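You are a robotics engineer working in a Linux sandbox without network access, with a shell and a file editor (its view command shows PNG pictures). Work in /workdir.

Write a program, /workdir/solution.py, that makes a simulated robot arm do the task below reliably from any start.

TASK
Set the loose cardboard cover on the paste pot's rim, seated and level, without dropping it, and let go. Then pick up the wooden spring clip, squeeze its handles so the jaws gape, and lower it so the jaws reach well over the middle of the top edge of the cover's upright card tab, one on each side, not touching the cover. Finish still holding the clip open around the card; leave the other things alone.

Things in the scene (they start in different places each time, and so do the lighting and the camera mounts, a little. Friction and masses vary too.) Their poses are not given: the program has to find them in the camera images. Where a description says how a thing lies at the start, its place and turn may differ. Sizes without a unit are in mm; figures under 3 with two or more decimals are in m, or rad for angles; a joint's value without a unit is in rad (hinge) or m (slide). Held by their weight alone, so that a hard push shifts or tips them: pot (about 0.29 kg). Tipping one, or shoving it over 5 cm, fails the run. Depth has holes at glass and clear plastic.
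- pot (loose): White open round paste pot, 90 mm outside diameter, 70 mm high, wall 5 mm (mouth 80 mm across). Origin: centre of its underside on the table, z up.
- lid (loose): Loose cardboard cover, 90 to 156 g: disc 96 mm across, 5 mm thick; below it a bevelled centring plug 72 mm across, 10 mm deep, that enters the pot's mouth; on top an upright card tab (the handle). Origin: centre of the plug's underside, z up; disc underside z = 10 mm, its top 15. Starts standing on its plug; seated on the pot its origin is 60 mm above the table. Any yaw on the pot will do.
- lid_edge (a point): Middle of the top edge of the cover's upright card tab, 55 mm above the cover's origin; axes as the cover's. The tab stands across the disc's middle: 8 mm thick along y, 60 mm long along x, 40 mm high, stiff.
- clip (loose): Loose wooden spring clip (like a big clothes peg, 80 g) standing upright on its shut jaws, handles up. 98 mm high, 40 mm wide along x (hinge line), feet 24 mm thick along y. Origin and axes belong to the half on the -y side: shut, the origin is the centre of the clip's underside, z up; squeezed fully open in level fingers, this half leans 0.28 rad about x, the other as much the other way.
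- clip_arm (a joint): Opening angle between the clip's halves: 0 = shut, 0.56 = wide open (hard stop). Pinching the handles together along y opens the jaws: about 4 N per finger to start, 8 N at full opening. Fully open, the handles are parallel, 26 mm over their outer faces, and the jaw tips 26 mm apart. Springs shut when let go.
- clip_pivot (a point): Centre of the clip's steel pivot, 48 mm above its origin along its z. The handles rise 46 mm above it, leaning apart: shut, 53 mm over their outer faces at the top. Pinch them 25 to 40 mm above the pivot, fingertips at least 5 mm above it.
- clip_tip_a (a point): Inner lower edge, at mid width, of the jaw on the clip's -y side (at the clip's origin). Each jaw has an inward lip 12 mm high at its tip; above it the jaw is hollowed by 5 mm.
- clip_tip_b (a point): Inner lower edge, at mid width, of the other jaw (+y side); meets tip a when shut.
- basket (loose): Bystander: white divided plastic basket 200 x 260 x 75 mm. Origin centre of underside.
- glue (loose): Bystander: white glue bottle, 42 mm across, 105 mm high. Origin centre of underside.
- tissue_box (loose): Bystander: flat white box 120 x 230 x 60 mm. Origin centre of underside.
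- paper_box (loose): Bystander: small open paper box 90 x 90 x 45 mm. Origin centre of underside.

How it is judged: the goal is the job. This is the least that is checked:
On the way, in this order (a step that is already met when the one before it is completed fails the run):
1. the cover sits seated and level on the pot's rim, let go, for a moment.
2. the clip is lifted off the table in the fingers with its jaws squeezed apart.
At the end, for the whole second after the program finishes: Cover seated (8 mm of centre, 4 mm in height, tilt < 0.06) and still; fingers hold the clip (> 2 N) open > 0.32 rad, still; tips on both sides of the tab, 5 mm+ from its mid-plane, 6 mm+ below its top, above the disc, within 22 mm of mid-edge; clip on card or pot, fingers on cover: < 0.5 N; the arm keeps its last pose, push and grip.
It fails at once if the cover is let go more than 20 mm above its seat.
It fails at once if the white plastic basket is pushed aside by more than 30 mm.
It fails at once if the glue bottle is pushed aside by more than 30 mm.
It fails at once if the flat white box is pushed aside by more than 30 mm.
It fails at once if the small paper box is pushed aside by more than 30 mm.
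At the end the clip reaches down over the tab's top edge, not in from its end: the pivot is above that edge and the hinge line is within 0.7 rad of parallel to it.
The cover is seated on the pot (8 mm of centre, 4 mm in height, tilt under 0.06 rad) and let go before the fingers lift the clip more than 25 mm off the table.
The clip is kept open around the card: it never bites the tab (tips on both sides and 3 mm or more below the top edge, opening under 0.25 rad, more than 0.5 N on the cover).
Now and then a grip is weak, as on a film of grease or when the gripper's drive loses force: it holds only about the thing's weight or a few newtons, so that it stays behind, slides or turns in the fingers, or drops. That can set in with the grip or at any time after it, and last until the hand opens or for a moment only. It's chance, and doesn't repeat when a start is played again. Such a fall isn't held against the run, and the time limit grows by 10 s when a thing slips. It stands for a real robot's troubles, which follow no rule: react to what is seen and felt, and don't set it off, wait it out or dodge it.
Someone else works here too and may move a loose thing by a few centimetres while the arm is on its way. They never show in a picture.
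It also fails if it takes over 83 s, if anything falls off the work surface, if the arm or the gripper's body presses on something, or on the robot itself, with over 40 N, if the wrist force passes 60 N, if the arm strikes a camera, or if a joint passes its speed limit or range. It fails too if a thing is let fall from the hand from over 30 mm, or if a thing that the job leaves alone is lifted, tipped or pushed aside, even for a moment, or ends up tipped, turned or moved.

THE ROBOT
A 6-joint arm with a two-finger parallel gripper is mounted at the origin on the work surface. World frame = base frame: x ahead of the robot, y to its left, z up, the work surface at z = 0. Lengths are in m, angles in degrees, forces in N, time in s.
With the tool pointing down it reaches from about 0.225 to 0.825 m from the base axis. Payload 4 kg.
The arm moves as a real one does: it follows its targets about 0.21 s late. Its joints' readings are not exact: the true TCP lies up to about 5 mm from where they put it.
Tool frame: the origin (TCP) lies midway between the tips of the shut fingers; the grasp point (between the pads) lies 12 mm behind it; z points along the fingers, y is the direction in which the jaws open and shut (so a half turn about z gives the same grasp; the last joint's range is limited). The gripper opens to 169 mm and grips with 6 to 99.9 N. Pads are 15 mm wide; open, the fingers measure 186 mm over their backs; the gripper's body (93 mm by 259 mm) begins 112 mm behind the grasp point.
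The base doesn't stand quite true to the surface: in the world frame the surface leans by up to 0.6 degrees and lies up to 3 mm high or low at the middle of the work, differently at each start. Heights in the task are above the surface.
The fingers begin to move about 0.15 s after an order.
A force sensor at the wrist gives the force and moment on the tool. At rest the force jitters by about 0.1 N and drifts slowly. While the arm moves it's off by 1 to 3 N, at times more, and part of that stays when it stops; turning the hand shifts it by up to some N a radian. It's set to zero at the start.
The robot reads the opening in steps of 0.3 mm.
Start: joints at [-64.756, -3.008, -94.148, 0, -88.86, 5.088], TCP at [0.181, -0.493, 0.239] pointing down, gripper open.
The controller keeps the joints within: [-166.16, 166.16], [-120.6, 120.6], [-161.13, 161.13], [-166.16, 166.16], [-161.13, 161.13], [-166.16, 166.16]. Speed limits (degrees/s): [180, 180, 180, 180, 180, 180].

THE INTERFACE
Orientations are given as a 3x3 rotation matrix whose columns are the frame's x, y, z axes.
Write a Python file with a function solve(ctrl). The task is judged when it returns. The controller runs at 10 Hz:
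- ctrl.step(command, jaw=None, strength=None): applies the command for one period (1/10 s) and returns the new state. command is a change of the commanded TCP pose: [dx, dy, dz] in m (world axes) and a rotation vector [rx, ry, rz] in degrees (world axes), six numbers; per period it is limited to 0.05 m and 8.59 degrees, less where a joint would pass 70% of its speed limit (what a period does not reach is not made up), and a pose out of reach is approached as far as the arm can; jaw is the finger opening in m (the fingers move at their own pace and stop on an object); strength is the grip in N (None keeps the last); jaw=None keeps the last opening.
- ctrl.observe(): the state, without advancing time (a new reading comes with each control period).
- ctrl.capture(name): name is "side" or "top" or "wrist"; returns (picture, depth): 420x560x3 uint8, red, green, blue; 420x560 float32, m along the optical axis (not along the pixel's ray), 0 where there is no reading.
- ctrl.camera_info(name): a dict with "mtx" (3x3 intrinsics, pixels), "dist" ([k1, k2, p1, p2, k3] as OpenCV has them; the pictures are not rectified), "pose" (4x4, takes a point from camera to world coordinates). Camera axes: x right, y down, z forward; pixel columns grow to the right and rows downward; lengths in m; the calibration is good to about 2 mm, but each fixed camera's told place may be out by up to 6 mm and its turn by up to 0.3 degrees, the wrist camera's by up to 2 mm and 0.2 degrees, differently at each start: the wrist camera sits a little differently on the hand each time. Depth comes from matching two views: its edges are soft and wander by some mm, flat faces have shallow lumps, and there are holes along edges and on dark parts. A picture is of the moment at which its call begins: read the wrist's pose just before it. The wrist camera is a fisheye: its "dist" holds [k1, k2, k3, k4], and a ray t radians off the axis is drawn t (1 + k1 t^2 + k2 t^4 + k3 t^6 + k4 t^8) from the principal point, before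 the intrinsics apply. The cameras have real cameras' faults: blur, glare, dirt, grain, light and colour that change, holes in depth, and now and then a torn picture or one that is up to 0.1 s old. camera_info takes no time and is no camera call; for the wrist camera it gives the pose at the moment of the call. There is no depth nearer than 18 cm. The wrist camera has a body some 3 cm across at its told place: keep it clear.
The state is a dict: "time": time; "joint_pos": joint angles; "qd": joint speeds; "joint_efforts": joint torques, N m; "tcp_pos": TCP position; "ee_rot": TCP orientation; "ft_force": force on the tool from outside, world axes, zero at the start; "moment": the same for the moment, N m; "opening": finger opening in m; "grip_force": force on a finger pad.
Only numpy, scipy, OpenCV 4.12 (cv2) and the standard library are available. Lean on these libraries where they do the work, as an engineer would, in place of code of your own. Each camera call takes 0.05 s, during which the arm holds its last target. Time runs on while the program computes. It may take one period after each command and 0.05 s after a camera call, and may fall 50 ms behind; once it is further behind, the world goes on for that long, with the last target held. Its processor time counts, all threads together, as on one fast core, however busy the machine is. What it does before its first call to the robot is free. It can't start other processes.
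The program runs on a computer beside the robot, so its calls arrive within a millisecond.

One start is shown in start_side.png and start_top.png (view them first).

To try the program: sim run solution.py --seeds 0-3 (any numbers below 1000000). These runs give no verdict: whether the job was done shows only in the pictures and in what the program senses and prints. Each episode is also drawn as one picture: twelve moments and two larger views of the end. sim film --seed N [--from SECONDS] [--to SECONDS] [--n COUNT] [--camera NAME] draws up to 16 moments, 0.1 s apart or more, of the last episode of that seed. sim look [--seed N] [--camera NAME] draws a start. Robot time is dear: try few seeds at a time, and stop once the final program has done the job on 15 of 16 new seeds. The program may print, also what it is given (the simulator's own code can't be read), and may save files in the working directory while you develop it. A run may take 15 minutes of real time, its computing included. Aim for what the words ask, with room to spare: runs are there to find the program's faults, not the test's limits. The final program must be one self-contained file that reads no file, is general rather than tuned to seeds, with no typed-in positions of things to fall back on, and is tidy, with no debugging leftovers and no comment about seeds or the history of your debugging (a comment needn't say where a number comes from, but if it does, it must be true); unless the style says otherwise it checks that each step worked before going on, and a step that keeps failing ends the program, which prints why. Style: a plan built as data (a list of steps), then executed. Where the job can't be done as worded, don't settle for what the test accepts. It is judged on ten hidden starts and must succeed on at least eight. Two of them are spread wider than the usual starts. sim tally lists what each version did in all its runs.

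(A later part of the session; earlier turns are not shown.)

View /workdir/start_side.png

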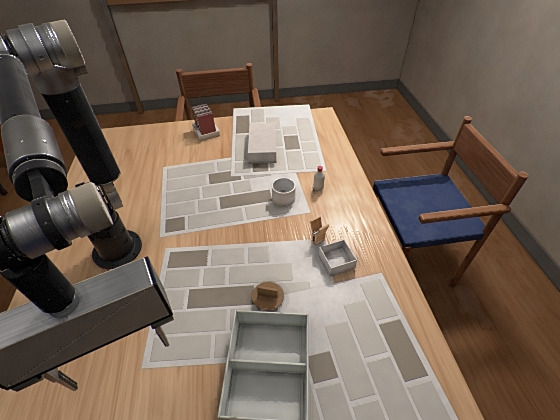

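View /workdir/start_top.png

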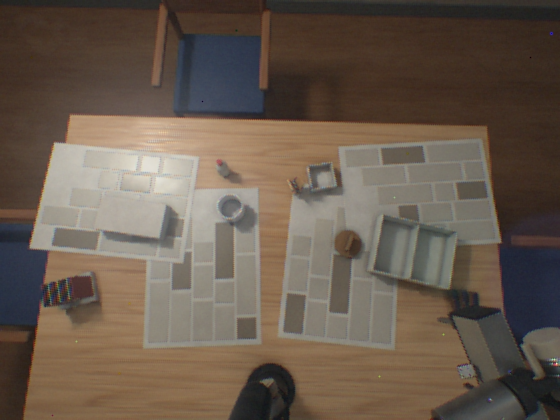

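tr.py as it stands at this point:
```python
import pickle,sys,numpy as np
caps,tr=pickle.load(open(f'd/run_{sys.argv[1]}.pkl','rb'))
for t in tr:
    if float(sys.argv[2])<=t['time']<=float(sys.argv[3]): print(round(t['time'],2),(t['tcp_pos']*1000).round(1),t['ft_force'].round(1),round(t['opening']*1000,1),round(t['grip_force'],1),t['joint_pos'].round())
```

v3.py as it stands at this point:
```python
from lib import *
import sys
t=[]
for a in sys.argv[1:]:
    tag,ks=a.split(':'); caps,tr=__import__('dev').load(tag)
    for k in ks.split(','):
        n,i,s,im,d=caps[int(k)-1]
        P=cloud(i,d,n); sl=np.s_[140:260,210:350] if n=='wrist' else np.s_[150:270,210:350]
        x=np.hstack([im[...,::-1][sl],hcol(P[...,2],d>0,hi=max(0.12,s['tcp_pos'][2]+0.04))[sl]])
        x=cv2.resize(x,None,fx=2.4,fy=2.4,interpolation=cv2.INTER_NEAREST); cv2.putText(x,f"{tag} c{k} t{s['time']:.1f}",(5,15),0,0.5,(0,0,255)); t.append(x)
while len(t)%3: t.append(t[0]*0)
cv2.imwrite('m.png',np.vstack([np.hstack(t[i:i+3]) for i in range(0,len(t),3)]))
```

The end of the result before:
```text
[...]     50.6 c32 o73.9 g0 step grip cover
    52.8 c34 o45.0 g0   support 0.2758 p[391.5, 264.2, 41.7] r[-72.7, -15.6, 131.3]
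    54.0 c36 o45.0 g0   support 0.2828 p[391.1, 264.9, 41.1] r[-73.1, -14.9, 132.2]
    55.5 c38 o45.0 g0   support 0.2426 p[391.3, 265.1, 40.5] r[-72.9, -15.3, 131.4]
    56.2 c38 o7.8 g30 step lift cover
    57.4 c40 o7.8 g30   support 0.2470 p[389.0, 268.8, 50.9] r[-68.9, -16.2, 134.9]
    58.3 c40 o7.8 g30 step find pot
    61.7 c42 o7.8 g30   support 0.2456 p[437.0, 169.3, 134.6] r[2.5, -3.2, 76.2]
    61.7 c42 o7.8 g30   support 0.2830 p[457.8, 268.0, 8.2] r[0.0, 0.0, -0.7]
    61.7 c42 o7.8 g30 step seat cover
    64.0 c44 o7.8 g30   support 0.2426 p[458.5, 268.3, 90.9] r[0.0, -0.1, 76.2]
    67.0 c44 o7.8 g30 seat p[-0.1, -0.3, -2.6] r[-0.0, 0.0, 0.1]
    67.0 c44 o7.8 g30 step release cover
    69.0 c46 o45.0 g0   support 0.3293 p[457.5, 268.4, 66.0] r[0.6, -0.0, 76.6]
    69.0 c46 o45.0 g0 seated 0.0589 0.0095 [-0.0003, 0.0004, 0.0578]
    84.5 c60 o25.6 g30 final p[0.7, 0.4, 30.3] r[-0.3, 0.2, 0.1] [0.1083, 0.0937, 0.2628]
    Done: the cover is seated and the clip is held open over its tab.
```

```bash
cd /workdir; python3 tr.py 14637.009 6.5 20.5 | cut -c1-70 | awk 'NR<45 || NR>95'; python3 v3.py 14637.009:9,11,13,49,51 14593.820:27,29 14637.004:13,34
```

View /workdir/m.png

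```text
6.65 [460.2 -48.7  33.1] [ 3.5 -2.9 -0.1] 45.0 0.0 [  -0.   -6. -119. 
6.75 [460.1 -48.7  33.1] [ 3.7 -2.8  0.1] 39.8 0.0 [  -0.   -6. -119. 
6.85 [460.1 -48.7  33. ] [ 3.5 -2.9  0. ] 29.2 0.0 [  -0.   -6. -119. 
6.95 [460.1 -48.7  33. ] [ 3.5 -2.8  0. ] 18.1 0.0 [  -0.   -6. -119. 
7.05 [460.4 -48.7  33. ] [ 4.1 -1.   4.3] 7.8 30.1 [  -0.   -6. -119. 
7.15 [460.4 -48.7  33. ] [ 3.9 -3.1  1.4] 7.8 29.9 [  -0.   -6. -119. 
7.25 [460.4 -48.6  33. ] [ 3.8 -3.3  0.8] 7.8 16.8 [  -0.   -6. -119. 
7.35 [460.4 -48.6  33. ] [ 3.7 -3.   0.4] 8.1 3.5 [  -0.   -6. -119.  
7.45 [460.4 -48.6  33. ] [ 3.7 -3.1  0.3] 8.1 3.4 [  -0.   -6. -119.  
7.55 [460.3 -48.6  33.1] [ 3.7 -3.  -0.5] 8.1 3.4 [  -0.   -6. -119.  
7.65 [458.9 -48.6  34.9] [ 3.7 -3.2 -0.8] 8.1 3.4 [  -0.   -6. -119.  
7.75 [458.9 -48.6  38.7] [ 3.9 -3.4 -0.2] 8.1 3.4 [  -0.   -6. -119.  
7.85 [459.1 -48.6  42.6] [ 3.7 -3.  -0.1] 8.1 3.4 [  -0.   -6. -118.  
7.95 [459.1 -48.6  45.5] [ 3.5 -3.  -0. ] 8.1 3.4 [  -0.   -6. -118.  
8.05 [459.2 -48.6  46.9] [ 3.2 -2.9 -0.3] 8.1 3.4 [  -0.   -6. -118.  
8.15 [459.5 -48.6  47.5] [ 3.2 -2.6 -0.3] 8.1 3.4 [  -0.   -7. -118.  
8.25 [459.7 -48.6  47.7] [ 3.1 -2.8 -0.3] 8.1 3.4 [  -0.   -7. -118.  
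8.45 [459.9 -48.6  47.9] [ 3.4 -2.8 -0.4] 8.1 3.4 [  -0.   -7. -118.  
8.55 [459.9 -48.6  47.9] [ 3.4 -2.8 -0.3] 8.1 3.4 [  -0.   -7. -118.  
8.65 [459.9 -48.6  48. ] [ 3.3 -2.8 -0.2] 8.1 3.4 [  -0.   -7. -118.  
8.85 [459.9 -48.6  48. ] [ 3.3 -2.8 -0.4] 8.1 3.4 [  -0.   -7. -118.  
8.95 [459.9 -48.6  48. ] [ 3.4 -2.8 -0.4] 8.1 3.4 [  -0.   -7. -118.  
9.05 [459.9 -48.6  48. ] [ 3.3 -2.7 -0.3] 8.1 3.4 [  -0.   -7. -118.  
9.15 [459.9 -48.6  48. ] [ 3.4 -2.7 -0.3] 8.1 3.4 [  -0.   -7. -118.  
9.25 [460.6 -48.6  48. ] [ 3.3 -3.1 -0.1] 8.1 3.4 [  -0.   -7. -118.  
9.35 [461.4 -48.6  47.9] [ 3.1 -2.8  0.2] 8.1 3.4 [  -0.   -7. -118.  
9.45 [462.  -48.6  47.3] [ 3.4 -2.8  0.4] 8.1 3.4 [  -0.   -6. -118.  
9.55 [462.  -48.6  45.8] [ 3.6 -3.   0.2] 8.1 3.4 [  -0.   -6. -118.  
9.65 [462.  -48.6  44.2] [ 3.8 -2.8  0.1] 8.1 3.4 [  -0.   -6. -118.  
9.75 [461.8 -48.6  42.7] [ 4.  -3.3  0.4] 8.1 3.4 [  -0.   -6. -118.  
9.85 [461.2 -48.7  41.4] [ 3.9 -3.2  0.4] 8.1 3.4 [  -0.   -6. -118.  
9.95 [460.8 -48.7  40.2] [ 4.  -3.2  0.3] 8.1 3.4 [  -0.   -6. -118.  
10.05 [460.5 -48.7  39.1] [ 3.9 -3.3  0.2] 8.1 3.4 [  -0.   -6. -119. 
10.15 [460.3 -48.7  38. ] [ 4.1 -3.4  0.4] 8.1 3.4 [  -0.   -6. -119. 
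10.25 [460.2 -48.7  37. ] [ 4.  -3.6  0.3] 8.1 3.4 [  -0.   -6. -119. 
10.35 [460.2 -48.7  36.4] [ 4.1 -3.3  0.2] 8.1 3.4 [  -0.   -6. -119. 
10.45 [460.1 -48.7  36.2] [ 4.2 -3.4  0.2] 8.1 3.4 [  -0.   -6. -119. 
10.55 [460.1 -48.7  36.1] [ 4.1 -3.2  0.4] 8.1 3.4 [  -0.   -6. -119. 
10.65 [460.  -48.7  36. ] [ 3.6 -2.9 -0.1] 12.2 0.0 [  -0.   -6. -119.
10.75 [459.5 -48.7  35.9] [ 3.6 -3.1  0.3] 19.2 0.0 [  -0.   -6. -119.
10.85 [459.2 -48.7  35.9] [ 3.7 -3.   0.1] 26.4 0.0 [  -0.   -6. -119.
10.95 [459.1 -48.7  35.9] [ 3.7 -2.9  0. ] 33.9 0.0 [  -0.   -6. -119.
11.05 [459.1 -48.7  35.9] [ 3.7 -3.   0.1] 41.1 0.0 [  -0.   -6. -119.
11.15 [459.1 -48.7  35.9] [ 3.7 -3.   0. ] 44.5 0.0 [  -0.   -6. -119.
16.65 [459.7 -47.5  33.1] [ 3.8 -3.1  2.3] 7.8 30.0 [  -0.   -6. -119.
16.75 [459.7 -47.4  33. ] [ 3.9 -3.   1.7] 7.8 21.9 [  -0.   -6. -119.
16.85 [459.6 -47.4  33. ] [ 3.7 -3.   1.5] 7.8 16.3 [  -0.   -6. -119.
16.95 [459.6 -47.4  33.1] [ 3.9 -3.1  1.5] 7.8 16.3 [  -0.   -6. -119.
17.05 [459.5 -47.4  33.2] [ 3.7 -2.7 -0.9] 7.8 16.3 [  -0.   -6. -119.
17.15 [457.5 -47.4  34.7] [ 3.3 -3.1 -1.7] 7.8 16.3 [  -0.   -6. -119.
17.25 [457.  -47.4  38.4] [ 3.3 -3.  -1.6] 7.8 16.3 [  -0.   -6. -119.
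17.35 [458.2 -47.4  42.5] [ 3.7 -3.2 -1. ] 7.8 16.3 [  -0.   -6. -118.
17.45 [458.8 -47.4  45.4] [ 3.9 -3.2 -1.2] 7.8 16.3 [  -0.   -6. -118.
17.55 [459.1 -47.4  46.9] [ 3.8 -3.  -1.6] 7.8 16.3 [  -0.   -7. -118.
17.65 [459.2 -47.4  47.5] [ 3.4 -3.2 -1.7] 7.8 16.3 [  -0.   -7. -118.
17.75 [459.2 -47.4  47.8] [ 3.6 -3.2 -1.5] 7.8 16.3 [  -0.   -7. -118.
17.95 [459.3 -47.4  48. ] [ 3.7 -3.2 -1.8] 7.8 16.3 [  -0.   -7. -118.
18.05 [459.2 -47.4  49.2] [ 3.8 -3.2 -2.1] 7.8 16.3 [  -0.   -7. -118.
18.15 [459.1 -47.4  53.1] [ 3.7 -3.2 -2.5] 7.8 16.3 [  -0.   -7. -118.
18.25 [459.2 -47.4  60.6] [ 3.3 -3.2 -2. ] 7.8 16.3 [  -0.   -7. -117.
18.35 [459.5 -47.4  71.3] [ 3.5 -3.  -2. ] 7.8 16.3 [  -0.   -8. -117.
18.45 [459.7 -47.4  84.4] [ 2.9 -3.3 -1.5] 7.8 16.3 [  -0.   -9. -116.
18.55 [459.8 -47.4  99. ] [ 3.3 -3.3 -2. ] 7.8 16.3 [  -0.   -9. -115.
18.65 [459.9 -47.5 114. ] [ 3.5 -3.3 -2. ] 7.8 16.3 [  -0.  -10. -114.
18.75 [459.9 -47.5 128.5] [ 3.5 -2.5 -1.9] 7.8 16.3 [  -0.  -10. -112.
18.85 [459.9 -47.5 141.3] [ 3.8 -2.8 -1.7] 7.8 16.3 [  -0.  -11. -111.
18.95 [459.8 -47.5 151.5] [ 3.7 -3.3 -0.5] 7.8 16.3 [  -0.  -11. -111.
19.05 [459.7 -47.4 158.1] [ 3.4 -2.7 -0.7] 7.8 16.3 [  -0.  -11. -110.
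19.15 [460.6 -47.1 161.8] [ 2.6 -3.1 -1.3] 7.8 16.3 [  -0.  -11. -110.
19.25 [464.4 -44.5 163.6] [ 3.  -3.5 -1.3] 7.8 16.3 [   0.  -11. -109.
19.35 [471.1 -37.6 164. ] [ 2.7 -3.3 -1.5] 7.8 16.3 [   1.  -10. -108.
19.45 [481.  -27.8 164. ] [ 3.6 -3.8 -0.6] 7.8 16.3 [   2.   -8. -107.
19.55 [493.8 -15.8 163.9] [ 3.6 -3.3 -1.3] 7.8 16.3 [   4.   -6. -105.
19.65 [507.7  -2.7 163.9] [ 3.4 -3.1 -0.8] 7.8 16.3 [   5.   -4. -103.
19.75 [522.1  10.8 163.9] [ 3.9 -2.6 -1.9] 7.8 16.3 [   6.   -2. -101.
19.85 [536.   24.5 163.8] [ 4.5 -2.8 -0.2] 7.8 16.3 [  8.  -0. -99.   
19.95 [549.5  37.3 163.7] [ 5.6 -3.6 -1.2] 7.8 16.3 [  9.   1. -98.   
20.05 [559.4  46.4 163.6] [ 4.2 -2.9 -1.8] 7.8 16.3 [  9.   3. -96.   
20.15 [565.8  52.  163.6] [ 4.2 -2.2 -0.5] 10.0 0.0 [ 10.   4. -95.   
20.25 [568.6  54.5 163.8] [ 3.9 -2.8  0. ] 11.4 0.0 [ 10.   4. -95.   
20.35 [569.6  55.3 163.8] [ 3.9 -3.1 -0.4] 11.4 0.0 [ 10.   5. -94.   
20.45 [569.9  55.5 163.7] [ 3.7 -3.2 -0. ] 6.1 0.0 [ 10.   5. -94.   0
```

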